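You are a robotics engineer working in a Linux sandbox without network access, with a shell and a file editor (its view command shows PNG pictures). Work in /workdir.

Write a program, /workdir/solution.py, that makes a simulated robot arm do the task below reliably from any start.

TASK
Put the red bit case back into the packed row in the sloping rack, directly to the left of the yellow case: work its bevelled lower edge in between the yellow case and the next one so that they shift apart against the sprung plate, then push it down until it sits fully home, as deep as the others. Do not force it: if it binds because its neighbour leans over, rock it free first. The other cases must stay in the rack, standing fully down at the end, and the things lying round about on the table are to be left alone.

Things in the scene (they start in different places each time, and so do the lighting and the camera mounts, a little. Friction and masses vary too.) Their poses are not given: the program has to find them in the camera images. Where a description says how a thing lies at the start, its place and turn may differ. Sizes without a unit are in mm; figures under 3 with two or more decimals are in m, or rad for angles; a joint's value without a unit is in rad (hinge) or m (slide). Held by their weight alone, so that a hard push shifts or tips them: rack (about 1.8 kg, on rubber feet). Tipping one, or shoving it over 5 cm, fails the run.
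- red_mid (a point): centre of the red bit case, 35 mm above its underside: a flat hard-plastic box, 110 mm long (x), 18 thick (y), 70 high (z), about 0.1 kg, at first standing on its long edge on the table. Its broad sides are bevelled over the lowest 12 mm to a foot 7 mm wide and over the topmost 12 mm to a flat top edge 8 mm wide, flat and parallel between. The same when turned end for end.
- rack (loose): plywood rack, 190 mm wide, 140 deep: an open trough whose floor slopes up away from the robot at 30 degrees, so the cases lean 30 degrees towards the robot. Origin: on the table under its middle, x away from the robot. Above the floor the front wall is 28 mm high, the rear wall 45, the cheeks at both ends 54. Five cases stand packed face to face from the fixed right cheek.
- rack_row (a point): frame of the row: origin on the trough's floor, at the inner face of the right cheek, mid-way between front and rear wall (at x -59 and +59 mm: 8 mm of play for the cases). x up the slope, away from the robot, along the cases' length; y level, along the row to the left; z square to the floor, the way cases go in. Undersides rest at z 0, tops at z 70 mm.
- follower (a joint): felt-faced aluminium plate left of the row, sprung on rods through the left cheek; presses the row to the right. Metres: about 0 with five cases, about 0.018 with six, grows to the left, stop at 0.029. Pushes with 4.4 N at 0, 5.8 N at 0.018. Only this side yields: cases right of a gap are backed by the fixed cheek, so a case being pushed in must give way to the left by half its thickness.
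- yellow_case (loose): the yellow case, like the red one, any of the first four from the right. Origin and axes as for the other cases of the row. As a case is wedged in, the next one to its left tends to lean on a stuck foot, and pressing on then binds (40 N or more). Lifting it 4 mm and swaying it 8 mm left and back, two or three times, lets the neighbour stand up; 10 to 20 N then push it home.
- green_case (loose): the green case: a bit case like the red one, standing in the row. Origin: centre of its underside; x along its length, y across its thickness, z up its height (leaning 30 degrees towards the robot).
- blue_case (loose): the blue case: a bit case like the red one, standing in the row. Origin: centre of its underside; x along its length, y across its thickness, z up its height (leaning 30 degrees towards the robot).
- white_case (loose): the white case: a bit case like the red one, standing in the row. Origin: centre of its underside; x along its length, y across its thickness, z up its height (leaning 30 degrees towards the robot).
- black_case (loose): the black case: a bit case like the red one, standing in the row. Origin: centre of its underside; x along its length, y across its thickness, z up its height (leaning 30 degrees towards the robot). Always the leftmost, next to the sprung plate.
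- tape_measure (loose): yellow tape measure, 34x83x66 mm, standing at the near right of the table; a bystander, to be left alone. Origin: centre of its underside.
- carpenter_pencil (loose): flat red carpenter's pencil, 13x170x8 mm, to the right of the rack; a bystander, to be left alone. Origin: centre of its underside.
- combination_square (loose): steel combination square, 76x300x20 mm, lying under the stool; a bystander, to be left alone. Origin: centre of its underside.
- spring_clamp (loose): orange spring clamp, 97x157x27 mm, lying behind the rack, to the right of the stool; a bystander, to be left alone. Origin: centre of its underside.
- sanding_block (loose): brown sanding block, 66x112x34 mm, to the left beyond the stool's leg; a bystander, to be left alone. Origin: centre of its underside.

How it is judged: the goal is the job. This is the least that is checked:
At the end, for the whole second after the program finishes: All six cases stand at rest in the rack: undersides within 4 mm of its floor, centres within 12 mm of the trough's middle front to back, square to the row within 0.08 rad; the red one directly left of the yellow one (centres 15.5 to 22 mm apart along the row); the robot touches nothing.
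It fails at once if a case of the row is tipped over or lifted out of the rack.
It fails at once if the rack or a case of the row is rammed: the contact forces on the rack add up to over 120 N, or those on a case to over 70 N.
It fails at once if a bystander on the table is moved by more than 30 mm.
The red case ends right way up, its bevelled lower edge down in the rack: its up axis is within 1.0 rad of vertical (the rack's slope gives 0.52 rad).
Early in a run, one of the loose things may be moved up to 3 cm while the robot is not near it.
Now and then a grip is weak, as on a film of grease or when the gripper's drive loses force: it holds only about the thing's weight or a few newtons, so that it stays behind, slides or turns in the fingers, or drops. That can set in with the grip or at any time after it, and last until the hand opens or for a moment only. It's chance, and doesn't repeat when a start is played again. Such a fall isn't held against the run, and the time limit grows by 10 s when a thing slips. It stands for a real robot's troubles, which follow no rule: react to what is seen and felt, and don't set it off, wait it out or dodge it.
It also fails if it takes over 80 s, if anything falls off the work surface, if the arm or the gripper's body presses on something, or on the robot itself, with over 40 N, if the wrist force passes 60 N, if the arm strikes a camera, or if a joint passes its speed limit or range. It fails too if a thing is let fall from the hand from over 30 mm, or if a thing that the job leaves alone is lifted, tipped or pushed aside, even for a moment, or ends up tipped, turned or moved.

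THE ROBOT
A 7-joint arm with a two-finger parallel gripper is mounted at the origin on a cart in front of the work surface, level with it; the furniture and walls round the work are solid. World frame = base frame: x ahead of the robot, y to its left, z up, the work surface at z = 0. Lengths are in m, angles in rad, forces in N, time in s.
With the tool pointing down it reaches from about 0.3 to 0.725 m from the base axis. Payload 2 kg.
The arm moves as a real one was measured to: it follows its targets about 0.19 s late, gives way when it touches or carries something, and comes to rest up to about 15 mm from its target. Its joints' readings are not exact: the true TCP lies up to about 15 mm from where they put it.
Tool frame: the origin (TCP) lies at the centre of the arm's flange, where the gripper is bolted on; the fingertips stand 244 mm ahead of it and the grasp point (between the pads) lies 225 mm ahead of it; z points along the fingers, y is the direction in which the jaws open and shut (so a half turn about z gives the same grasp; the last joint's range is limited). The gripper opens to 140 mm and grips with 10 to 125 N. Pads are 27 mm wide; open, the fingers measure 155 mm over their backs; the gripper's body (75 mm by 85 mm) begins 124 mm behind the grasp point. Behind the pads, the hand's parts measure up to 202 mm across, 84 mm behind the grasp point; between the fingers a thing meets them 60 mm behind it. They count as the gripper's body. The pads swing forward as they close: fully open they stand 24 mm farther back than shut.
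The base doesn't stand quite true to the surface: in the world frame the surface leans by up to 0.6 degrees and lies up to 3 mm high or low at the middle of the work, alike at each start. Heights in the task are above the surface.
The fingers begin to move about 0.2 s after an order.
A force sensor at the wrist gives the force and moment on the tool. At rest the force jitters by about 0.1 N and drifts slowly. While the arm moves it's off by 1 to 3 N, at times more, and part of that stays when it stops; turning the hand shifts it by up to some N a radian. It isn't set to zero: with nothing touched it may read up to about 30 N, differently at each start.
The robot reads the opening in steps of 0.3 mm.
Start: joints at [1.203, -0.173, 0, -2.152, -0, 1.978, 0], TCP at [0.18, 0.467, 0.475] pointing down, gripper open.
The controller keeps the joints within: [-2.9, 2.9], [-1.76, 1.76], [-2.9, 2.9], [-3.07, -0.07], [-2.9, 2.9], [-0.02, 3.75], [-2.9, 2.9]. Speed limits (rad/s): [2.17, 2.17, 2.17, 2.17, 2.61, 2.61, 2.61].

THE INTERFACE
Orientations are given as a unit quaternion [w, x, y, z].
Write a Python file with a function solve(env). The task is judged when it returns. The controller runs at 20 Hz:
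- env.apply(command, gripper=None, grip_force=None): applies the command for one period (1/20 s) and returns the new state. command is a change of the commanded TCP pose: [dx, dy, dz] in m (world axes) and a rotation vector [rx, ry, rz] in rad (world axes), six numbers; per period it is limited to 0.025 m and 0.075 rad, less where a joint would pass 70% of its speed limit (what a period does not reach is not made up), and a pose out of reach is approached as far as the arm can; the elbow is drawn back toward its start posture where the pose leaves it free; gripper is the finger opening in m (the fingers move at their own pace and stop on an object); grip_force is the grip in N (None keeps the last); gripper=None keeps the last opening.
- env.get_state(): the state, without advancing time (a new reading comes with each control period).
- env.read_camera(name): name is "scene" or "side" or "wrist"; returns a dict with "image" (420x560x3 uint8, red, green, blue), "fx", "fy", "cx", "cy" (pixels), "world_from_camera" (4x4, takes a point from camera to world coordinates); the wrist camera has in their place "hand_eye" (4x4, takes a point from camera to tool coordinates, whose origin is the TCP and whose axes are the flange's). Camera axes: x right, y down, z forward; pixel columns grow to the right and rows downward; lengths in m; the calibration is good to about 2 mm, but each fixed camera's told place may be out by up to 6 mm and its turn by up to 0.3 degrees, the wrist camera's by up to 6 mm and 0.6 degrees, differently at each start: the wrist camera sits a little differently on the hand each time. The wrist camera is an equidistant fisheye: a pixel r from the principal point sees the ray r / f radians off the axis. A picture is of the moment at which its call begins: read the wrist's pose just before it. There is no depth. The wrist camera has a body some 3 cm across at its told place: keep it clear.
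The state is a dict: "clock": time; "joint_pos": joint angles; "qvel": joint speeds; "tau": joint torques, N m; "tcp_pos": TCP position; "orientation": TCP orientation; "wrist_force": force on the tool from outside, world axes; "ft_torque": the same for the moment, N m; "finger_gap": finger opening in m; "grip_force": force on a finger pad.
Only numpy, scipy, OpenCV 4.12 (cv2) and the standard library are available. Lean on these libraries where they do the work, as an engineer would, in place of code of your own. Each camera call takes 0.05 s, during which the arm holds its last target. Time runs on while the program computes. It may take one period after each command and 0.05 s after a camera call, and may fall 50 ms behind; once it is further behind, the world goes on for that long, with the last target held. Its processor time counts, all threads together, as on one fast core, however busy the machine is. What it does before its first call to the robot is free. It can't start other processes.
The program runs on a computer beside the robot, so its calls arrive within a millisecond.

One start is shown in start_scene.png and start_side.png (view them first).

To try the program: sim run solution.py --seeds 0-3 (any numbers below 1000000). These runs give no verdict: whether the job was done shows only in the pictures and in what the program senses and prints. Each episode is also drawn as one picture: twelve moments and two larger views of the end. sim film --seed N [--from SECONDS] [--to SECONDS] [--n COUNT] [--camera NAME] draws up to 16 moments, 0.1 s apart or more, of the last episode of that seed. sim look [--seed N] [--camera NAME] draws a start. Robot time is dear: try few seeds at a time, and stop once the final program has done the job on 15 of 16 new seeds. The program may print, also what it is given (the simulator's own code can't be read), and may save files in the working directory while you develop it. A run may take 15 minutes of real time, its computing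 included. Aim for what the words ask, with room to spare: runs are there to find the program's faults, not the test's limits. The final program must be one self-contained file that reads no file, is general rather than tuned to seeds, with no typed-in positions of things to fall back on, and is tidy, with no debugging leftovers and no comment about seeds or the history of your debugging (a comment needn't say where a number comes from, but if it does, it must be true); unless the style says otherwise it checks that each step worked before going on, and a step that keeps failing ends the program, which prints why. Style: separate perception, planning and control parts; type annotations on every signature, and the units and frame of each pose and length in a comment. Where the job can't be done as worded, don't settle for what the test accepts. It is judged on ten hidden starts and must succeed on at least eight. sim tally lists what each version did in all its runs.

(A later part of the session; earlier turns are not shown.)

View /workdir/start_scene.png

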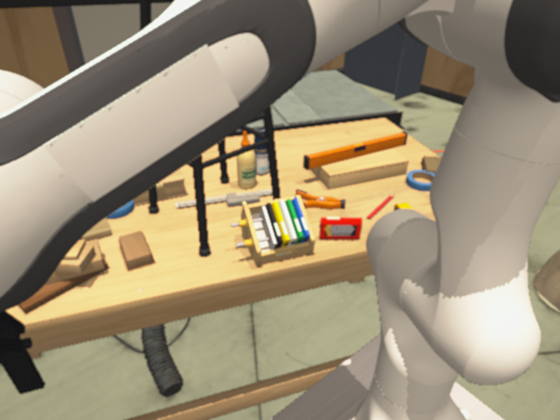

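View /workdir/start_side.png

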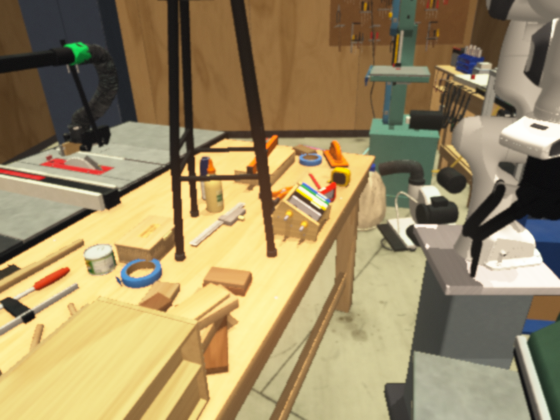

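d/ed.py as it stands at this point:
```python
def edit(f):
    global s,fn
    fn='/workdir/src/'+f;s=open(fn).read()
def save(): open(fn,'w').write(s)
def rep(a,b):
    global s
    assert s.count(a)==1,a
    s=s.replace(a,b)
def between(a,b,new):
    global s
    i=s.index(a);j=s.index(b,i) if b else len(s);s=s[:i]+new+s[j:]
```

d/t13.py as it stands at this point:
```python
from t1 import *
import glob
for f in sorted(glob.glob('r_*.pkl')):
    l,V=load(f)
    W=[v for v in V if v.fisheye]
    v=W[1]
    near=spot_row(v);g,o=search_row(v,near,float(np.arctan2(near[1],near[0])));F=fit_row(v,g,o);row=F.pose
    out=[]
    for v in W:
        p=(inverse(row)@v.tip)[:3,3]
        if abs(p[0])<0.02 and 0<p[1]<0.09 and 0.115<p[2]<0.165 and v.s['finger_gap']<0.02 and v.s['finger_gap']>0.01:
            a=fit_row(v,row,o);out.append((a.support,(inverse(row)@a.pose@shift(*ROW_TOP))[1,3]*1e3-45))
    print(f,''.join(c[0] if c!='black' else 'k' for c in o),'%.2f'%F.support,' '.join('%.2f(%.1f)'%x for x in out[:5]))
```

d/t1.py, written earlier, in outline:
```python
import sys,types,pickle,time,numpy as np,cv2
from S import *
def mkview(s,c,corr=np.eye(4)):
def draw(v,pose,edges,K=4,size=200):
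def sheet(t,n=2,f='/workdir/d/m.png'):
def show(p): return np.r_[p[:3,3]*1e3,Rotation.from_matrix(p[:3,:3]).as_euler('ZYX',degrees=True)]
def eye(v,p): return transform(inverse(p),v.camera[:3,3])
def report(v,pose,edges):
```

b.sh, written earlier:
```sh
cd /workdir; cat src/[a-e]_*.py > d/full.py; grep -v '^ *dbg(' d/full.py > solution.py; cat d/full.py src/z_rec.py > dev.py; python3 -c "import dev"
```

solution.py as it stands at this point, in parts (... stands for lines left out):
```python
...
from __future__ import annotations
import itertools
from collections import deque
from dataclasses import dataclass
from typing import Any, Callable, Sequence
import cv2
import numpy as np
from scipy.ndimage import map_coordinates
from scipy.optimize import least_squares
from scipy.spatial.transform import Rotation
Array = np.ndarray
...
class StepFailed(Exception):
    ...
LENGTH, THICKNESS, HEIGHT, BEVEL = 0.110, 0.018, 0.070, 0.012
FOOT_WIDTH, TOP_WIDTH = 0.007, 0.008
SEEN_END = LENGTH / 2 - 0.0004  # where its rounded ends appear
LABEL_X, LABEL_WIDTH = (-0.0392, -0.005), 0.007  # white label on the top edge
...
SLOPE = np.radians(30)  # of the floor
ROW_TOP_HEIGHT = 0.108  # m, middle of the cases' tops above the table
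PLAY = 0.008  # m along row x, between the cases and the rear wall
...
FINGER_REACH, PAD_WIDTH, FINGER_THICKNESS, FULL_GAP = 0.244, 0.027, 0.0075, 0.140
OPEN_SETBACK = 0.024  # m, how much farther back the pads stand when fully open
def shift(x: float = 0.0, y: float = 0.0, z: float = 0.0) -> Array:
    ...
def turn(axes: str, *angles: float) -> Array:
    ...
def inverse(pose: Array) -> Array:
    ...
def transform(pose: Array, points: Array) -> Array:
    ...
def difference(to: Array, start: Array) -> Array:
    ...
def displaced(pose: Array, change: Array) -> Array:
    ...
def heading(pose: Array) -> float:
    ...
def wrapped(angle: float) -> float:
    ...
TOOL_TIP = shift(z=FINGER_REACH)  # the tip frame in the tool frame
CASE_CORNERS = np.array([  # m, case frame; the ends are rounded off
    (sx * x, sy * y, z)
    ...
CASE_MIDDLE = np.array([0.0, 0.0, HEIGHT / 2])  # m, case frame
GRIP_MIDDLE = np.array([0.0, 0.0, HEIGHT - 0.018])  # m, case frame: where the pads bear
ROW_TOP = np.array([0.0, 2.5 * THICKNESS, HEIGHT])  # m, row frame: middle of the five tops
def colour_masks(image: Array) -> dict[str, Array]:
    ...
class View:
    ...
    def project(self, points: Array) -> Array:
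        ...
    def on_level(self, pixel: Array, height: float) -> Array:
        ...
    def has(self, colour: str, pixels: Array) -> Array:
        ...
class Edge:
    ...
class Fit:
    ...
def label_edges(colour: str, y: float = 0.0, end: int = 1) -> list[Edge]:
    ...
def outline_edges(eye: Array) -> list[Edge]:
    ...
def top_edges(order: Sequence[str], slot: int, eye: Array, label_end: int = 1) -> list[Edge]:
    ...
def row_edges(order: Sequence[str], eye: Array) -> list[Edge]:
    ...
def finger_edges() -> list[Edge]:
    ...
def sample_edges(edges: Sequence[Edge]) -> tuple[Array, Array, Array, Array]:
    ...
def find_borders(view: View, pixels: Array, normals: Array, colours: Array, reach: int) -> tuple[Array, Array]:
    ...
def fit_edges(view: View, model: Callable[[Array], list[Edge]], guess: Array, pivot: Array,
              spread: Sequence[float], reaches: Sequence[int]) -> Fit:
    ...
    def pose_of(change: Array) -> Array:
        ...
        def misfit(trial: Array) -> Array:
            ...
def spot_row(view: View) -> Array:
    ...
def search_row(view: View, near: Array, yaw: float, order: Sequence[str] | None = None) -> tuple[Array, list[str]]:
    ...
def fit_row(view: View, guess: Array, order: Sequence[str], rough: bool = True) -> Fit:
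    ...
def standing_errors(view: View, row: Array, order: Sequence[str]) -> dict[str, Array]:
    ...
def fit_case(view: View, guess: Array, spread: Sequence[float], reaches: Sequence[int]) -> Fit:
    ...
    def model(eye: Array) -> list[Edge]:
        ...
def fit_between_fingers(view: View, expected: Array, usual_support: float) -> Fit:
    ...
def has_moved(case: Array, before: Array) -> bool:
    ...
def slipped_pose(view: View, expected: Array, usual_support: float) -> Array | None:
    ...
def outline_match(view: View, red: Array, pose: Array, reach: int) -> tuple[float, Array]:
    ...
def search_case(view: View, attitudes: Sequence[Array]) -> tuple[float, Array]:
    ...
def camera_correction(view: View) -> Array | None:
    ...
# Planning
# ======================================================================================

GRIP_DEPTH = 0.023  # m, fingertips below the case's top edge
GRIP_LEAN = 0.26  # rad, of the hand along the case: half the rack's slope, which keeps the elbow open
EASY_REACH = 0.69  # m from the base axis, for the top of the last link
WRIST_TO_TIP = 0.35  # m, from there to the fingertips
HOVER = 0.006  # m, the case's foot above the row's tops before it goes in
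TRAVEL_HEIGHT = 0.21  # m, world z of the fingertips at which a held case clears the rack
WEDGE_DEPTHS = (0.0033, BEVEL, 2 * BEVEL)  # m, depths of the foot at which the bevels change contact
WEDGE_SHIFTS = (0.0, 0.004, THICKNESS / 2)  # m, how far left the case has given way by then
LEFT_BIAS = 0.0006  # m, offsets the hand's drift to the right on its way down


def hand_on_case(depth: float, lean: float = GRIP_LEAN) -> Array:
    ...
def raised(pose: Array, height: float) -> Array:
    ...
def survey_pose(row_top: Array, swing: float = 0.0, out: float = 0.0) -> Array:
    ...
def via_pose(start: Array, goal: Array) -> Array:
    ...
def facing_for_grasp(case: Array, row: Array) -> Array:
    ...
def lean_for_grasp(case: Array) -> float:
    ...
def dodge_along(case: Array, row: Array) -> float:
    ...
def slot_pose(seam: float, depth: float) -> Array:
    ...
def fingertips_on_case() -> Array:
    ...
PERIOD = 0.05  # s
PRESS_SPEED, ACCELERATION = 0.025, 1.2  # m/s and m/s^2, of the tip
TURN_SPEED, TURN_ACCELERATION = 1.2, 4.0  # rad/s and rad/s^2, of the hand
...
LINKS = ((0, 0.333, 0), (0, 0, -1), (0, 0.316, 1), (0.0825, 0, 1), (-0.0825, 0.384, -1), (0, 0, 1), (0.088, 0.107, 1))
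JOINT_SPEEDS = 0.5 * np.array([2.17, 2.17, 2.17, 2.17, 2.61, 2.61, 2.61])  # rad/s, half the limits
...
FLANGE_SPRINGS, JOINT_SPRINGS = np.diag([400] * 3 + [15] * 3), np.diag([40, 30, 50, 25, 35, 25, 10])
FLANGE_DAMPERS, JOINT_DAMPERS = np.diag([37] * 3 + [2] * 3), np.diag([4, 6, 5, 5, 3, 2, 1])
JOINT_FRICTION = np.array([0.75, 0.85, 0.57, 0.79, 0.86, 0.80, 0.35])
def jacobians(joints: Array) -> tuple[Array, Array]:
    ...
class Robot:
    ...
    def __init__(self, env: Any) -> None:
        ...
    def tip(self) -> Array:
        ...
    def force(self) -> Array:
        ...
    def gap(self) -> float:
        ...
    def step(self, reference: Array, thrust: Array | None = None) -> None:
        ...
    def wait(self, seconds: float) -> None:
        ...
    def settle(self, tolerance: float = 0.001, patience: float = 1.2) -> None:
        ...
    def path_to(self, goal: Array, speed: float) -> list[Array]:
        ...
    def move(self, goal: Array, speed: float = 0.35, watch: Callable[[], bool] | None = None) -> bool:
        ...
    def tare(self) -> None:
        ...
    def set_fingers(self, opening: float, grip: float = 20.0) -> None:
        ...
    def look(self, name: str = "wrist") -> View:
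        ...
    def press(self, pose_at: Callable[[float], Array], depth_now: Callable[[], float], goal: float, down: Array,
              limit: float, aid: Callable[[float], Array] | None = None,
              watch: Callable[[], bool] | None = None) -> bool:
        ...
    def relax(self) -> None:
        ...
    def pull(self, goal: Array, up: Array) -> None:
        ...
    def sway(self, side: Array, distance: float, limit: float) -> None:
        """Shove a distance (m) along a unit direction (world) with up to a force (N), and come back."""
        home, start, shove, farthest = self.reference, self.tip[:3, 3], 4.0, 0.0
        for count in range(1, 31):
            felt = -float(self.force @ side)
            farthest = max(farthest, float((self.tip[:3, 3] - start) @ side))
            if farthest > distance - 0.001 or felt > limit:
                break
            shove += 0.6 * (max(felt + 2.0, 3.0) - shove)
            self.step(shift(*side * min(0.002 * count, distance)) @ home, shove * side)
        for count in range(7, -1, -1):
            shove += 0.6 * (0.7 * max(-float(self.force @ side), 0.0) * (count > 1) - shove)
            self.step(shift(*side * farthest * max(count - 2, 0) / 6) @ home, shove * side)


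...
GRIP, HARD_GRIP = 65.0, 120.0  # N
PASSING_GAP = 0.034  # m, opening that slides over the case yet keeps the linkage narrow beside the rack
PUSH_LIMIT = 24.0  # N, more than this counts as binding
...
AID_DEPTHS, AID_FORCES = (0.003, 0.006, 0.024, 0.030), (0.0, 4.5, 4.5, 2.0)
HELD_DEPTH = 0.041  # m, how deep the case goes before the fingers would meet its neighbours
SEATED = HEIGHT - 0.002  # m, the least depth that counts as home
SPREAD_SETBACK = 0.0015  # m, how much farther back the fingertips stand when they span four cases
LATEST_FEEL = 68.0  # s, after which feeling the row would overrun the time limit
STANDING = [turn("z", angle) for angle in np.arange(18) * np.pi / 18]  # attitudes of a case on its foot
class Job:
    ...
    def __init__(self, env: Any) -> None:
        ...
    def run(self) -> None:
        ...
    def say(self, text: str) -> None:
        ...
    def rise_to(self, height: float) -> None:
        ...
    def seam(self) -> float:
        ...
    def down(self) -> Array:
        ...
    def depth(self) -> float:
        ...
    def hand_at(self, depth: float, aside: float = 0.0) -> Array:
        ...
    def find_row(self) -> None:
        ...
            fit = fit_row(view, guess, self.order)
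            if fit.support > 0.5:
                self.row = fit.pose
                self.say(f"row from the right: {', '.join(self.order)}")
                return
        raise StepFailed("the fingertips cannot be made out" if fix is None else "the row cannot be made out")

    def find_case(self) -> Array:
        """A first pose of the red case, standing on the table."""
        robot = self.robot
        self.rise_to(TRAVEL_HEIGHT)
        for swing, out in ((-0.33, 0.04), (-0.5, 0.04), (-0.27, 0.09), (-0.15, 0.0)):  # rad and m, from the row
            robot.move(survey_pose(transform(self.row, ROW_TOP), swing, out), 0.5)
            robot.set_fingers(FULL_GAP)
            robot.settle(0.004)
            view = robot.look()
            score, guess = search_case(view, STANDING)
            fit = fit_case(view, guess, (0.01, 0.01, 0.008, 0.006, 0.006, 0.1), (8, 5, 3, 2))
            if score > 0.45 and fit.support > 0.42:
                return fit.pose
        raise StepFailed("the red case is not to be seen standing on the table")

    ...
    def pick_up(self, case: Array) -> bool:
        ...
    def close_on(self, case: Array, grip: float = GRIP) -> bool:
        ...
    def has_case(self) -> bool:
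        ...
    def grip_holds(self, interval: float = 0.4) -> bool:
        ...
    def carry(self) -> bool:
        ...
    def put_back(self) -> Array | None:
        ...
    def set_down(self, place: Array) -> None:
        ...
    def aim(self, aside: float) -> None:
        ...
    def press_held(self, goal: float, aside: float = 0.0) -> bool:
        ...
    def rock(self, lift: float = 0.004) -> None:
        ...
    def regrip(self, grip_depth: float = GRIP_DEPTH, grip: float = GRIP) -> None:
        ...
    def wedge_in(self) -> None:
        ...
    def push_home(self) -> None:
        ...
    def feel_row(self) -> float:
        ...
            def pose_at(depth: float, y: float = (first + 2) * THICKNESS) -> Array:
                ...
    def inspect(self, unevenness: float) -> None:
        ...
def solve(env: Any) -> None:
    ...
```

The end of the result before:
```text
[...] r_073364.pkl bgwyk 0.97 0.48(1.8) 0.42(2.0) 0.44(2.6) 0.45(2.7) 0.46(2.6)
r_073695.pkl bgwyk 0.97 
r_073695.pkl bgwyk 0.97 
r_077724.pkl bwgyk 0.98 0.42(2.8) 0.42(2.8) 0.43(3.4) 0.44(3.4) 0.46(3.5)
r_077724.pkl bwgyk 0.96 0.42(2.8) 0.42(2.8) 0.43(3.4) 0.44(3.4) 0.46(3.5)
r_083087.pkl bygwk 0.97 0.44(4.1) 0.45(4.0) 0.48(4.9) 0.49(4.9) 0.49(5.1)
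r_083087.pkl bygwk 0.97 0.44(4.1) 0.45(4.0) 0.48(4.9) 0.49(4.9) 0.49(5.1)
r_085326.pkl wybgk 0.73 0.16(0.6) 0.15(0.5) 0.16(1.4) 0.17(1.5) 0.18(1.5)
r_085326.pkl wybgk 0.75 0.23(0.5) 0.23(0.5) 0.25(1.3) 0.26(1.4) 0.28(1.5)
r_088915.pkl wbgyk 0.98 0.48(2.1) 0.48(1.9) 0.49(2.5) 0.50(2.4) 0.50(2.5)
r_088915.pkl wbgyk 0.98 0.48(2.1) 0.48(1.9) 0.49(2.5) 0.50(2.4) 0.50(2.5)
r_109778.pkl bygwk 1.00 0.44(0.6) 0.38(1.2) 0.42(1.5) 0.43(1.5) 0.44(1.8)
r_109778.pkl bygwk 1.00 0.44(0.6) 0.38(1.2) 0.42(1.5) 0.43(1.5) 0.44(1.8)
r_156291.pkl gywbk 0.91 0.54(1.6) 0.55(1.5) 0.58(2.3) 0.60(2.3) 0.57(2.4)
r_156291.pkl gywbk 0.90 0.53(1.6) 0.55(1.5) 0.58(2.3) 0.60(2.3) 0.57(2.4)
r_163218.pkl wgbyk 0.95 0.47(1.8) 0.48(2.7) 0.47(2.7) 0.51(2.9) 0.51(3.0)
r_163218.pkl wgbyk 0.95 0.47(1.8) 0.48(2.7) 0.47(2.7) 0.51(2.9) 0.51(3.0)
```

```bash
cd /workdir/d; python3 - <<'E'
from ed import *
edit('b_per.py')
rep('''"black": (high < np.clip(0.7 * darkest + 0.3 * brightest, 100, 140)) & (high - low < 0.2 * high + 18),''','''"black": ((high < np.clip(0.7 * darkest + 0.3 * brightest, 100, 140))  # haze on the lens turns it brown
                  & (high - low < np.where(r >= g, 0.32, 0.15) * high + 18)),''')
save()
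E
python3 t13.py > after.txt; paste -d'\n' before.txt after.txt; sed -n '/def carry/,/def put_back/p;/def aim/,/def press_held/p' ../src/e_task.py
```

```text
r_001624.pkl gbwyk 0.96 0.45(1.8) 0.50(2.3) 0.50(2.4) 0.51(2.5) 0.49(2.6)
r_001624.pkl gbwyk 0.96 0.45(1.8) 0.50(2.3) 0.50(2.4) 0.51(2.5) 0.49(2.6)
r_006747.pkl wygbk 0.98 0.41(0.4) 0.45(0.8) 0.45(0.8) 0.47(1.0) 0.41(1.0)
r_006747.pkl wygbk 0.98 0.41(0.4) 0.45(0.8) 0.45(0.8) 0.47(1.0) 0.41(1.0)
r_027163.pkl wygbk 0.98 0.49(4.5) 0.49(5.3) 0.49(5.3) 0.50(5.6) 0.50(5.7)
r_027163.pkl wygbk 0.96 0.49(4.5) 0.49(5.3) 0.49(5.3) 0.50(5.6) 0.50(5.7)
r_030990.pkl bwgyk 0.96 0.52(1.2) 0.47(1.5) 0.47(2.3) 0.47(2.2) 0.49(2.3)
r_030990.pkl bwgyk 0.96 0.52(1.2) 0.47(1.5) 0.47(2.3) 0.47(2.2) 0.49(2.3)
r_034300.pkl gywbk 0.99 0.59(1.2) 0.62(1.7) 0.61(1.7) 0.61(2.0) 0.62(2.0)
r_034300.pkl gywbk 0.99 0.59(1.2) 0.62(1.7) 0.61(1.7) 0.61(2.0) 0.62(2.0)
r_038642.pkl ygbwk 0.97 0.41(1.0) 0.39(1.1) 0.45(1.7) 0.45(1.8) 0.46(1.9)
r_038642.pkl ygbwk 0.95 0.41(1.0) 0.39(1.1) 0.45(1.7) 0.45(1.8) 0.46(1.9)
r_047589.pkl bwgyk 0.96 0.44(1.8) 0.42(2.1) 0.47(2.9) 0.46(3.0) 0.48(3.2)
r_047589.pkl bwgyk 0.96 0.44(1.8) 0.42(2.1) 0.47(2.9) 0.46(3.0) 0.48(3.2)
r_057656.pkl ybgwk 0.97 0.39(0.9) 0.36(1.2) 0.38(2.0) 0.38(2.0) 0.38(2.3)
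r_057656.pkl ybgwk 0.97 0.40(0.9) 0.36(1.2) 0.39(2.0) 0.39(2.0) 0.39(2.3)
r_065939.pkl ybgwk 0.98 0.39(0.8) 0.38(1.1) 0.43(2.0) 0.44(2.0) 0.45(2.2)
r_065939.pkl ybgwk 0.96 0.39(0.8) 0.38(1.1) 0.44(2.0) 0.44(2.0) 0.45(2.2)
r_072168.pkl gwybk 0.93 0.38(1.9) 0.45(2.4) 0.44(2.4) 0.47(2.6) 0.45(2.6)
r_072168.pkl gwybk 0.93 0.38(1.9) 0.44(2.4) 0.43(2.4) 0.47(2.6) 0.45(2.6)
r_073364.pkl bgwyk 0.97 0.48(1.8) 0.42(2.0) 0.44(2.6) 0.45(2.7) 0.46(2.6)
r_073364.pkl bgwyk 0.97 0.48(1.8) 0.42(2.0) 0.44(2.6) 0.45(2.7) 0.46(2.6)
r_073695.pkl bgwyk 0.97 
r_073695.pkl bgwyk 0.97 
r_077724.pkl bwgyk 0.98 0.42(2.8) 0.42(2.8) 0.43(3.4) 0.44(3.4) 0.46(3.5)
r_077724.pkl bwgyk 0.96 0.42(2.8) 0.42(2.8) 0.43(3.4) 0.44(3.4) 0.46(3.5)
r_083087.pkl bygwk 0.97 0.44(4.1) 0.45(4.0) 0.48(4.9) 0.49(4.9) 0.49(5.1)
r_083087.pkl bygwk 0.97 0.44(4.1) 0.45(4.0) 0.48(4.9) 0.49(4.9) 0.49(5.1)
r_085326.pkl wybgk 0.73 0.16(0.6) 0.15(0.5) 0.16(1.4) 0.17(1.5) 0.18(1.5)
r_085326.pkl wybgk 0.79 0.27(0.5) 0.27(0.5) 0.29(1.3) 0.29(1.4) 0.30(1.5)
r_088915.pkl wbgyk 0.98 0.48(2.1) 0.48(1.9) 0.49(2.5) 0.50(2.4) 0.50(2.5)
r_088915.pkl wbgyk 0.98 0.48(2.1) 0.48(1.9) 0.49(2.5) 0.50(2.4) 0.50(2.5)
r_109778.pkl bygwk 1.00 0.44(0.6) 0.38(1.2) 0.42(1.5) 0.43(1.5) 0.44(1.8)
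r_109778.pkl bygwk 1.00 0.44(0.6) 0.38(1.2) 0.42(1.5) 0.43(1.5) 0.44(1.8)
r_156291.pkl gywbk 0.91 0.54(1.6) 0.55(1.5) 0.58(2.3) 0.60(2.3) 0.57(2.4)
r_156291.pkl gywbk 0.91 0.54(1.6) 0.55(1.6) 0.58(2.3) 0.60(2.3) 0.57(2.4)
r_163218.pkl wgbyk 0.95 0.47(1.8) 0.48(2.7) 0.47(2.7) 0.51(2.9) 0.51(3.0)
r_163218.pkl wgbyk 0.95 0.47(1.8) 0.48(2.7) 0.47(2.7) 0.51(2.9) 0.51(3.0)
    def carry(self) -> bool:
        """Bring the case over its seam; False if the grip gave way before that."""
        robot = self.robot
        approach = self.hand_at(-0.04)
        legs = ((shift(z=0.015) @ robot.reference, 0.04), (raised(robot.reference, TRAVEL_HEIGHT), 0.25),
                (raised(approach, TRAVEL_HEIGHT), 0.3))  # tip poses and speeds (m/s)
        self.way_back = []
        for goal, speed in legs:
            if not (robot.move(goal, speed, self.grip_holds) and self.grip_holds(0.1)):
                return False
            self.way_back.insert(0, goal)
        robot.move(approach, 0.15)
        robot.settle(0.003)
        view = robot.look()
        guess, _ = search_row(view, transform(self.row, ROW_TOP), heading(self.row), self.order)
        fit = max((fit_row(view, pose, self.order) for pose in (self.row, guess)), key=lambda each: each.support)
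        dbg('row', fit, guess)
        if fit.support < 0.15:
            raise StepFailed("the row cannot be made out past the held case")
        self.row = fit.pose
        self.grip_holds(0.0)  # from here on, a weak grip is renewed in the rack
        robot.move(self.hand_at(-2 * HOVER), 0.15)
        robot.settle(0.002)
        self.grip_holds(0.0)
        return self.has_case()

    def put_back(self) -> Array | None:
    def aim(self, aside: float) -> None:
        """Hover with the foot over the seam, or aside (m) to the left of it, as the camera sees both."""
        robot = self.robot
        for _ in range(3):
            fit = fit_row(robot.look(), self.row, self.order, rough=False)
            dbg('aim', fit, inverse(fit.pose) @ robot.tip @ self.held)
            if fit.support < 0.15:
                raise StepFailed("the row cannot be made out past the held case")
            self.row = fit.pose
            goal = self.hand_at(-HOVER, aside)
            change = np.linalg.norm(goal[:3, 3] - robot.reference[:3, 3])
            robot.move(goal, 0.1)
            robot.settle(0.0006)
            if change < 0.0015:
                break
        robot.tare()

    def press_held(self, goal: float, aside: float = 0.0) -> bool:
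```

```bash
cd /workdir/d; python3 - <<'E'
from ed import *
edit('e_task.py')
rep('''        robot.move(approach, 0.15)
        robot.settle(0.003)
        view = robot.look()
        guess, _ = search_row(view, transform(self.row, ROW_TOP), heading(self.row), self.order)
        fit = max((fit_row(view, pose, self.order) for pose in (self.row, guess)), key=lambda each: each.support)
        dbg('row', fit, guess)
        if fit.support < 0.15:
            raise StepFailed("the row cannot be made out past the held case")
        self.row = fit.pose
        self.grip_holds(0.0)  # from here''','''        self.find_row_again()
        self.grip_holds(0.0)  # from here''')
rep('''        approach = self.hand_at(-0.04)
''','')
rep("(raised(approach, TRAVEL_HEIGHT), 0.3))","(raised(self.hand_at(-APPROACH), TRAVEL_HEIGHT), 0.3))")
rep('''    def find_case(self)''','''    def find_row_again(self) -> None:
        """Measure the row anew past the held case: from over the seam, or else from over the right cheek."""
        robot = self.robot
        for aside, needed in ((0.0, 0.3), (-self.seam - 0.015, 0.2)):  # m along row y, and support
            robot.move(self.hand_at(-APPROACH, aside), 0.15)
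            robot.settle(0.003)
            view = robot.look()
            guess, _ = search_row(view, transform(self.row, ROW_TOP), heading(self.row), self.order)
            fit = max((fit_row(view, pose, self.order) for pose in (self.row, guess)), key=lambda each: each.support)
            dbg('row', fit, guess)
            if fit.support > needed:
                self.row = fit.pose
                return
        raise StepFailed("the row cannot be made out past the held case")

    def find_case(self)''')
rep('''            if fit.support < 0.15:
                raise StepFailed("the row cannot be made out past the held case")
            self.row = fit.pose
            goal''','''            if fit.support > 0.12:  # else too much is hidden, and the last measurement stands
                self.row = fit.pose
            goal''')
save()
edit('c_plan.py')
rep("HOVER = 0.006  # m, the case's foot above the row's tops before it goes in","APPROACH, HOVER = 0.04, 0.006  # m, the case's foot above the row's tops on arrival, and before it goes in")
save()
E
cd ..; sh b.sh; awk 'length>120' solution.py; python3 -m pyflakes solution.py 2>/dev/null; sim run dev.py --seeds 111
```

```text
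seed 111: ran (48.46 s, 0.16 s of it while the program computed)
  peaks (forces smoothed over 0.04 s; joint_speed as a share of its limit): {'wrist_N': 21.89, 'joint_speed': 0.32}
  printed:
          [3.3] row [ 494.2 -273.6   49.2  -17.3  -30.     0. ] 0.79/0.88 [-1.3  1.9  1.6  0.4 -0.  -0. ]
      3.3 s  row from the right: white, yellow, blue, green, black
          [5.0] case 0.92 [ 356.6 -376.3    5.5   78.4    0.2    0. ] 0.82/0.95
          [5.0] lean 0.26
          [7.4] case 0.93 [ 352.8 -374.6    4.2 -101.4   -0.1   -0.1] 1.00/1.00
          [8.3] case [ 353.2 -374.     3.7 -101.4   -0.1   -0.1] 1.00/1.00
          [10.4] close 0.0139 67 [ 354.7 -373.7    3.2 -101.3   -0.3    0. ] 0.71/0.76 [   0.5    0.1   48.2   -0.    15.1 -180. ]
          [10.5] held 0.0161 29 [   0.5    0.1   48.2   -0.    15.1 -180. ]
     10.5 s  the grip gave way
          [10.5] held 0.0167 24 [   0.5    0.1   48.2   -0.    15.1 -180. ]
          [10.5] held 0.0167 22 [   0.5    0.1   48.2   -0.    15.1 -180. ]
          [10.5] held 0.0167 22 [   0.5    0.1   48.2   -0.    15.1 -180. ]
     11.9 s  case put down
          [12.9] lean 0.26
          [13.5] case 0.94 [ 353.9 -374.7    4.2 -101.5   -0.1    0. ] 1.00/1.00
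          [14.5] case [ 354.3 -374.3    3.7 -101.5   -0.2    0. ] 1.00/1.00
          [16.4] close 0.0139 67 [ 354.5 -374.7    3.3 -101.4   -0.3    0.1] 0.71/0.76 [  0.5   0.   48.   -0.1  15.  179.9]
          [20.9] row [ 492.6 -272.5   48.6  -17.3  -30.    -0. ] 0.26/0.41 [ 494.8 -272.3   49.2  -13.9  -30.    -0. ]
          [21.7] row [ 491.6 -273.5   47.4  -17.6  -30.    -0.2] 0.63/0.75 [ 491.5 -274.9   49.2  -17.3  -30.     0. ]
          [22.8] aim [ 493.  -271.8   48.4  -17.3  -30.    -0.2] 0.27/0.41 [ 2.7 34.8 81.4 -0.3 -0.  -0.1]
          [24.3] aim [ 493.1 -271.6   48.5  -17.2  -30.    -0.2] 0.29/0.46 [ 3.5 36.3 75.4 -0.1  0.  -0.1]
          [29.2] press False depth 39.4 force [-0.22 -0.91 22.73]
     29.4 s  rocking at 39 mm, where it binds
          [33.5] press True depth 41.0 force [ 0.53 -0.33  8.16]
     33.7 s  wedged in
          [39.4] push depth 70.5 force [-2.25 -0.24 20.5 ] [ 1.  46.1 -0.5 -0.1  0.3  0.1]
     39.6 s  pushed home, 70.5 mm deep
          [41.6] feel 69.9 [-1.07 -1.48 12.88]
          [43.4] feel 69.9 [-2.69 -0.27 14.01]
          [45.4] feel 70.1 [-1.4   0.45 13.4 ]
     45.7 s  the tops feel level within 0.2 mm
          [47.0] final [ 493.  -270.5   47.5  -17.2  -29.9   -0.1] 0.88/0.86
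          [47.0] white [-2.8  0.1] yellow [-0.4  0.1] red [2.5 0.1] blue [ 0.2 -0. ] green [-0.1  0. ] black [ 0.3 -0.1]
     47.0 s  done; row from the right: white, yellow, red, blue, green, black
    REC d/r_085326.pkl
seed 111 drawn, picture: /workdir/pics/film_43_111.png
1 run
```

```bash
cd /workdir; sim run dev.py --seeds 104 | tee d/o.txt; cd d; R=$(grep -o 'r_[0-9]*.pkl' o.txt); cat > t14.py <<E
from t1 import *
l,V=load('$R')
v=[v for v in V if v.fisheye][1];near=spot_row(v);g,o=search_row(v,near,float(np.arctan2(near[1],near[0])));row=fit_row(v,g,o).pose
F0=None
for c,g,s in l[::2]:
    T=shift(*s['tcp_pos']);T[:3,:3]=Rotation.from_quat(s['orientation'],scalar_first=True).as_matrix();p=(inverse(row)@T@TOOL_TIP@shift(0,0,0))[:3,3]*1e3
    if 18.5<s['clock']<31:
        if F0 is None:F0=s['wrist_force']
        print('%.1f'%s['clock'],p.round(1),((s['wrist_force']-F0)@row[:3,:3]).round(1))
E
python3 t14.py
```

```text
seed 104: ran (53.84 s, 0.14 s of it while the program computed)
  peaks (forces smoothed over 0.04 s; joint_speed as a share of its limit): {'wrist_N': 24.41, 'joint_speed': 0.39}
  printed:
          [3.4] row [ 483.3 -269.6   48.6  -26.5  -30.1   -0. ] 1.00/1.00 [-2.5 -0.4  2.6 -0.   0.   0. ]
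      3.4 s  row from the right: yellow, white, green, blue, black
          [5.0] case 0.89 [ 502.6 -388.4    6.3   28.8    0.2   -0.3] 0.78/0.94
          [5.0] lean 0.26
          [8.5] case 0.95 [ 500.1 -387.     4.4 -151.7   -0.1    0.4] 1.00/1.00
          [10.2] case [ 500.5 -386.4    3.6 -151.6   -0.1    0.7] 1.00/1.00
          [12.0] close 0.0139 67 [ 501.  -386.9    3.3 -151.7   -0.1    0.9] 0.73/0.78 [  0.1   0.1  48.3  -0.1  15.  179.9]
          [17.6] row [ 482.6 -268.4   47.6  -26.3  -30.    -0.1] 0.60/0.56 [ 477.2 -271.4   48.6  -29.9  -30.     0. ]
          [18.6] aim [ 482.2 -267.7   48.1  -26.3  -30.    -0.1] 0.66/0.60 [ 4.2 17.6 80.7 -0.1 -0.   0. ]
          [19.4] aim [ 481.7 -267.5   48.8  -26.3  -30.    -0.1] 0.67/0.64 [ 3.9 18.1 75.  -0.  -0.   0.1]
          [22.6] press False depth 11.2 force [-1.83 -4.23 25.54]
     22.8 s  rocking at 11 mm, where it binds
          [30.7] press False depth 35.9 force [-0.67 -2.09 24.41]
     30.9 s  rocking at 36 mm, where it binds
          [35.2] press True depth 40.5 force [-0.37  1.27 13.44]
     35.4 s  rocking at 41 mm
          [39.5] press True depth 40.3 force [-0.38  0.36 14.5 ]
     39.7 s  wedged in
          [45.4] push depth 70.0 force [-1.26  0.4  20.73] [ 3.1 27.8 -0.  -0.  -0.   0. ]
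     45.6 s  pushed home, 70.0 mm deep
          [47.6] feel 69.6 [-2.53  0.71 13.94]
          [49.2] feel 69.7 [-2.46  2.06 14.11]
          [50.8] feel 69.9 [-1.74  0.03 14.  ]
     51.1 s  the tops feel level within 0.4 mm
          [52.4] final [ 481.9 -266.3   48.2  -26.4  -30.1   -0.1] 0.95/0.86
          [52.4] yellow [-0.3 -0. ] red [2.  0.1] white [-0.4  0.3] green [-0.3  0. ] blue [-0.1  0. ] black [ 0.7 -0. ]
     52.4 s  done; row from the right: yellow, red, white, green, blue, black
    REC d/r_027455.pkl
seed 104 drawn, picture: /workdir/pics/film_44_104.png
1 run
18.5 [  1.1  18.9 129.5] [0. 0. 0.]
18.7 [  2.3  18.9 129.5] [ 0.4  0.5 -0.2]
18.8 [  2.1  18.9 129.4] [0.3 0.5 0.7]
18.9 [  2.8  19.  127.9] [0.5 1.3 0.7]
19.0 [  1.6  19.3 125.5] [ 0.6  0.5 -1.2]
19.1 [  1.4  19.3 125. ] [-0.2  0.5 -0.6]
19.2 [  2.3  19.3 124.9] [0.3 0.4 0.2]
19.3 [  2.   19.4 124.7] [ 0.3  0.3 -0.1]
19.5 [  2.   19.4 124.6] [0.2 0.3 0. ]
19.6 [  2.   19.4 124.6] [ 0.2  0.5 -0.4]
19.7 [  2.   19.3 124.6] [ 0.4  0.4 -0.2]
19.8 [  2.   19.3 124.6] [ 0.4  0.1 -0.4]
19.9 [  2.   20.  124.6] [ 0.5  0.5 -0.3]
20.0 [  2.   20.  124.6] [ 0.4  0.2 -0.2]
20.1 [  2.   19.9 124.6] [ 0.3  0.3 -0.2]
20.2 [  2.   19.9 124.6] [ 0.4  0.3 -0.1]
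20.3 [  2.   19.8 124.6] [ 0.4  0.5 -0.1]
20.4 [  2.   19.8 124.6] [ 0.4  0.3 -0.3]
20.5 [  2.   19.8 124.6] [0.5 0.4 0.1]
20.6 [  2.   19.8 124.6] [0.3 0.3 0.2]
20.7 [  2.   19.8 124.6] [0.3 0.4 0. ]
20.8 [  2.   19.8 124.6] [ 0.4  0.4 -0.1]
20.9 [  2.   19.8 124.6] [0.4 0.5 0. ]
21.0 [  2.   19.8 124.6] [ 0.4  0.3 -0. ]
21.1 [  2.   19.8 124.6] [0.7 0.5 0. ]
21.2 [  2.2  19.8 124.3] [0.4 0.6 0.2]
21.3 [  2.8  19.8 122.4] [0.5 1.  0.7]
21.4 [  1.5  19.8 120. ] [ 0.   1.2 -0.1]
21.6 [  0.9  19.7 116.6] [-0.1  0.7 12.2]
21.7 [  0.9  20.  116.6] [-1.2 -1.9  7.9]
21.8 [  1.   20.  116.4] [-1.  -2.3 14.4]
21.9 [  0.9  20.  116.3] [-0.1 -1.8 16.2]
22.0 [  1.   20.  115.9] [-0.7 -1.2 18.7]
22.1 [  1.   20.3 115.2] [-0.1 -1.8 18.8]
22.2 [  1.1  21.  113.7] [ 0.7 -1.9 20.5]
22.3 [  1.2  21.8 112.3] [-0.3 -2.  20.6]
22.5 [  1.3  23.4 109.3] [-0.4 -4.3 21.8]
22.6 [  1.5  23.7 108.4] [-1.3 -3.8 25.5]
22.7 [  1.6  23.7 108.3] [-1.2 -2.9 23.4]
22.8 [  1.6  23.1 108.8] [-1.3  0.6  3. ]
22.9 [  1.4  23.3 108.8] [-0.1 -1.3  2. ]
23.0 [  1.3  22.7 109.6] [ 0.4  2.  -0.5]
23.1 [  1.5  22.3 110.6] [ 0.3  0.9 -0.2]
23.2 [  1.6  22.2 111.2] [ 0.2 -0.5  0.3]
23.3 [  1.6  21.8 111.6] [0.6 1.3 0.1]
23.4 [  1.6  21.8 111.7] [ 0.4  1.6 -0.3]
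23.5 [  1.6  21.8 111.6] [ 0.4  1.4 -0.1]
23.6 [  1.6  21.8 111.7] [ 0.4  1.5 -0.4]
23.7 [  1.6  22.8 111.7] [ 0.4 -4.7  0.4]
23.8 [  1.7  24.7 111.8] [ 0.6 -5.5  0.8]
23.9 [  1.7  27.6 112.2] [ 0.9 -6.6  2.3]
24.0 [  1.9  28.9 112.9] [-0.1 -6.5  2.2]
24.1 [  1.9  29.1 112.9] [-0.3 -7.   2.3]
24.2 [  1.9  28.1 112.9] [ 1.  -3.6  2.1]
24.3 [  2.   26.7 112.9] [ 0.1 -2.1  1.5]
24.4 [  2.   23.8 112.9] [ 0.1 -0.4 -0.1]
24.5 [  2.   21.5 112.9] [ 0.5  0.2 -0.3]
24.6 [  2.   23.8 112.9] [ 0.3 -4.6  2.8]
24.7 [  2.1  26.6 113. ] [ 0.5 -4.7  3.3]
24.8 [  2.1  29.8 113. ] [ 0.4 -6.2  4.8]
24.9 [  2.1  29.7 113. ] [-0.2 -5.5  4.1]
25.0 [  2.1  29.9 113. ] [ 0.2 -6.9  4.8]
25.1 [  2.1  29.9 113. ] [-0.  -6.9  4.8]
25.2 [  2.1  29.9 113. ] [-0.1 -7.1  4.7]
25.3 [  2.1  30.1 113. ] [-0.2 -8.   5.1]
25.4 [  2.1  30.1 113. ] [-0.2 -7.9  5.5]
25.5 [  2.1  30.1 113. ] [-0.  -7.7  5.3]
25.6 [  2.1  30.1 113. ] [-0.1 -8.   5.2]
25.7 [  2.1  30.1 113. ] [-0.  -8.1  5.3]
25.8 [  2.1  30.1 113. ] [-0.4 -8.1  5.2]
25.9 [  2.1  30.2 113. ] [-0.2 -8.3  5. ]
26.0 [  2.1  30.4 113. ] [ 0.  -7.2  4.9]
26.1 [  2.1  29.2 113. ] [-0.3 -1.9  2.3]
26.2 [  2.1  28.  113. ] [-0.6 -0.8  2.3]
26.3 [  2.1  24.5 113. ] [-0.5 -0.7  0.8]
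26.4 [  2.1  21.4 113. ] [-0.1  0.6  0.1]
26.5 [  2.1  23.9 113. ] [ 0.  -4.8  3.3]
26.6 [  2.1  27.1 113. ] [ 0.7 -5.1  5.2]
26.7 [  2.2  29.8 113.1] [-0.  -6.3  5.1]
26.8 [  2.2  29.7 113.1] [ 0.2 -6.   4.7]
26.9 [  2.2  29.9 113.1] [ 0.2 -6.8  5.3]
27.0 [  2.2  29.9 113.1] [-0.1 -6.7  4.8]
27.1 [  2.2  30.  113.1] [ 0.  -7.5  4.9]
27.2 [  2.2  30.  113.1] [ 0.1 -7.5  5.6]
27.3 [  2.2  30.  113.1] [ 0.  -7.6  5.4]
27.4 [  2.2  30.  113.1] [ 0.3 -7.6  5.4]
27.5 [  2.2  30.  113.1] [ 0.1 -7.7  5.3]
27.6 [  2.2  30.1 113.1] [ 0.1 -7.9  5.2]
27.7 [  2.2  30.1 113.1] [ 0.2 -7.9  5.2]
27.8 [  2.2  30.1 113.1] [ 0.1 -8.   5.3]
27.9 [  2.2  30.  113.1] [ 0.2 -7.   5. ]
28.0 [  2.2  28.7 113.1] [ 0.  -2.3  2.6]
28.1 [  2.2  27.3 113.1] [ 0.2 -2.1  2.7]
28.2 [  2.2  24.2 113.1] [-0.6 -1.2  1.2]
28.4 [  2.1  21.9 113. ] [ 0.1 -2.2  0.5]
28.5 [  2.2  22.4 112.9] [-0.2 -4.5  4.7]
28.6 [  2.2  22.4 112.7] [-0.2 -4.6  6.9]
28.7 [  2.3  22.4 112. ] [-0.2 -4.4  8.8]
28.8 [  2.3  23.1 110.4] [-0.1 -4.3  9.5]
28.9 [  2.4  23.6 109.1] [-0.2 -4.3 10.6]
29.0 [  2.4  24.3 107.4] [ 0.1 -3.3  7.8]
29.1 [  2.6  25.2 105.5] [-0.5 -4.8 16.2]
29.3 [  2.5  25.2 105.3] [-0.2 -3.9 18.4]
29.4 [  2.4  25.5 104.6] [-0.  -4.  18.4]
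29.5 [  2.5  26.2 102.8] [ 0.2 -3.9 17.9]
29.6 [  2.4  27.1 100.6] [ 0.6 -3.5 18.5]
29.7 [ 2.3 28.5 97.1] [ 1.1 -2.5 17.9]
29.8 [ 2.3 29.  95.5] [ 0.4 -1.5 19.5]
29.9 [ 2.3 29.3 93.4] [ 0.9 -2.3 15.1]
30.1 [ 2.1 29.4 89.4] [ 0.6 -2.  14.9]
30.2 [ 2.  29.4 89.4] [ 0.1 -2.1 15.3]
30.3 [ 2.1 29.3 88.6] [-0.2 -1.3 18. ]
30.4 [ 2.2 29.3 87.6] [ 0.2 -1.1 18.7]
30.5 [ 2.2 29.4 85.3] [ 0.5 -1.4 19.7]
30.6 [ 2.2 29.4 84.2] [-0.  -1.5 22. ]
30.7 [ 2.3 29.4 83.6] [-0.1 -1.7 24.4]
30.8 [ 2.4 29.4 83.6] [ 0.3 -1.7 20.6]
30.9 [ 2.6 29.4 83.9] [-1.  -1.   4.7]
```

```bash
cd /workdir/d; python3 - <<'E'
from ed import *
edit('d_ctl.py')
rep("min(0.002 * count, distance))","min(0.002 * count, distance + 0.001))")
save()
E
cd ..; sh b.sh; awk 'length>120' solution.py; md5sum solution.py; sim run solution.py --seeds 112-115
```

```text
4ede42d5508e5bc63c0c3fffcfc81f1e  solution.py
seed 112: ran (40.58 s, 0.57 s of it while the program computed)
  peaks (forces smoothed over 0.04 s; joint_speed as a share of its limit): {'wrist_N': 22.64, 'joint_speed': 0.42}
  printed:
      3.0 s  row from the right: blue, white, green, yellow, black
     22.8 s  rocking at 41 mm
     26.9 s  wedged in
     32.4 s  pushed home, 72.2 mm deep
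     37.9 s  the tops feel level within 0.1 mm
     39.2 s  done; row from the right: blue, white, green, yellow, red, black
seed 113: ran (56.4 s)
  peaks (forces smoothed over 0.04 s; joint_speed as a share of its limit): {'wrist_N': 23.95, 'joint_speed': 0.41}
  printed:
      3.1 s  row from the right: blue, green, yellow, white, black
     10.8 s  the grip gave way
     12.5 s  case put down
     28.8 s  rocking at 40 mm, where it binds
     32.9 s  wedged in
     37.5 s  it binds at 55 mm: rocking it again
     47.1 s  pushed home, 71.2 mm deep
     53.7 s  the tops feel level within 0.3 mm
     55.0 s  done; row from the right: blue, green, yellow, red, white, black
seed 114: ran (46.01 s, 0.06 s of it while the program computed)
  peaks (forces smoothed over 0.04 s; joint_speed as a share of its limit): {'wrist_N': 21.61, 'joint_speed': 0.4}
  printed:
      3.4 s  row from the right: green, yellow, blue, white, black
     10.1 s  the grip gave way
     11.0 s  case put down
     26.6 s  rocking at 42 mm
     31.0 s  wedged in
     37.1 s  pushed home, 71.3 mm deep
     43.3 s  the tops feel level within 0.3 mm
     44.7 s  done; row from the right: green, yellow, red, blue, white, black
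seed 115: ran (41.81 s, 0.06 s of it while the program computed)
  peaks (forces smoothed over 0.04 s; joint_speed as a share of its limit): {'wrist_N': 22.57, 'joint_speed': 0.44}
  printed:
      3.3 s  row from the right: blue, green, white, yellow, black
     21.7 s  rocking at 40 mm, where it binds
     25.9 s  wedged in
     31.6 s  pushed home, 72.2 mm deep
     39.1 s  the tops feel level within 0.3 mm
     40.5 s  done; row from the right: blue, green, white, yellow, red, black
seed 112 drawn, picture: /workdir/pics/film_48_112.png
seed 113 drawn, picture: /workdir/pics/film_48_113.png
seed 114 drawn, picture: /workdir/pics/film_48_114.png
seed 115 drawn, picture: /workdir/pics/film_48_115.png
4 run
```

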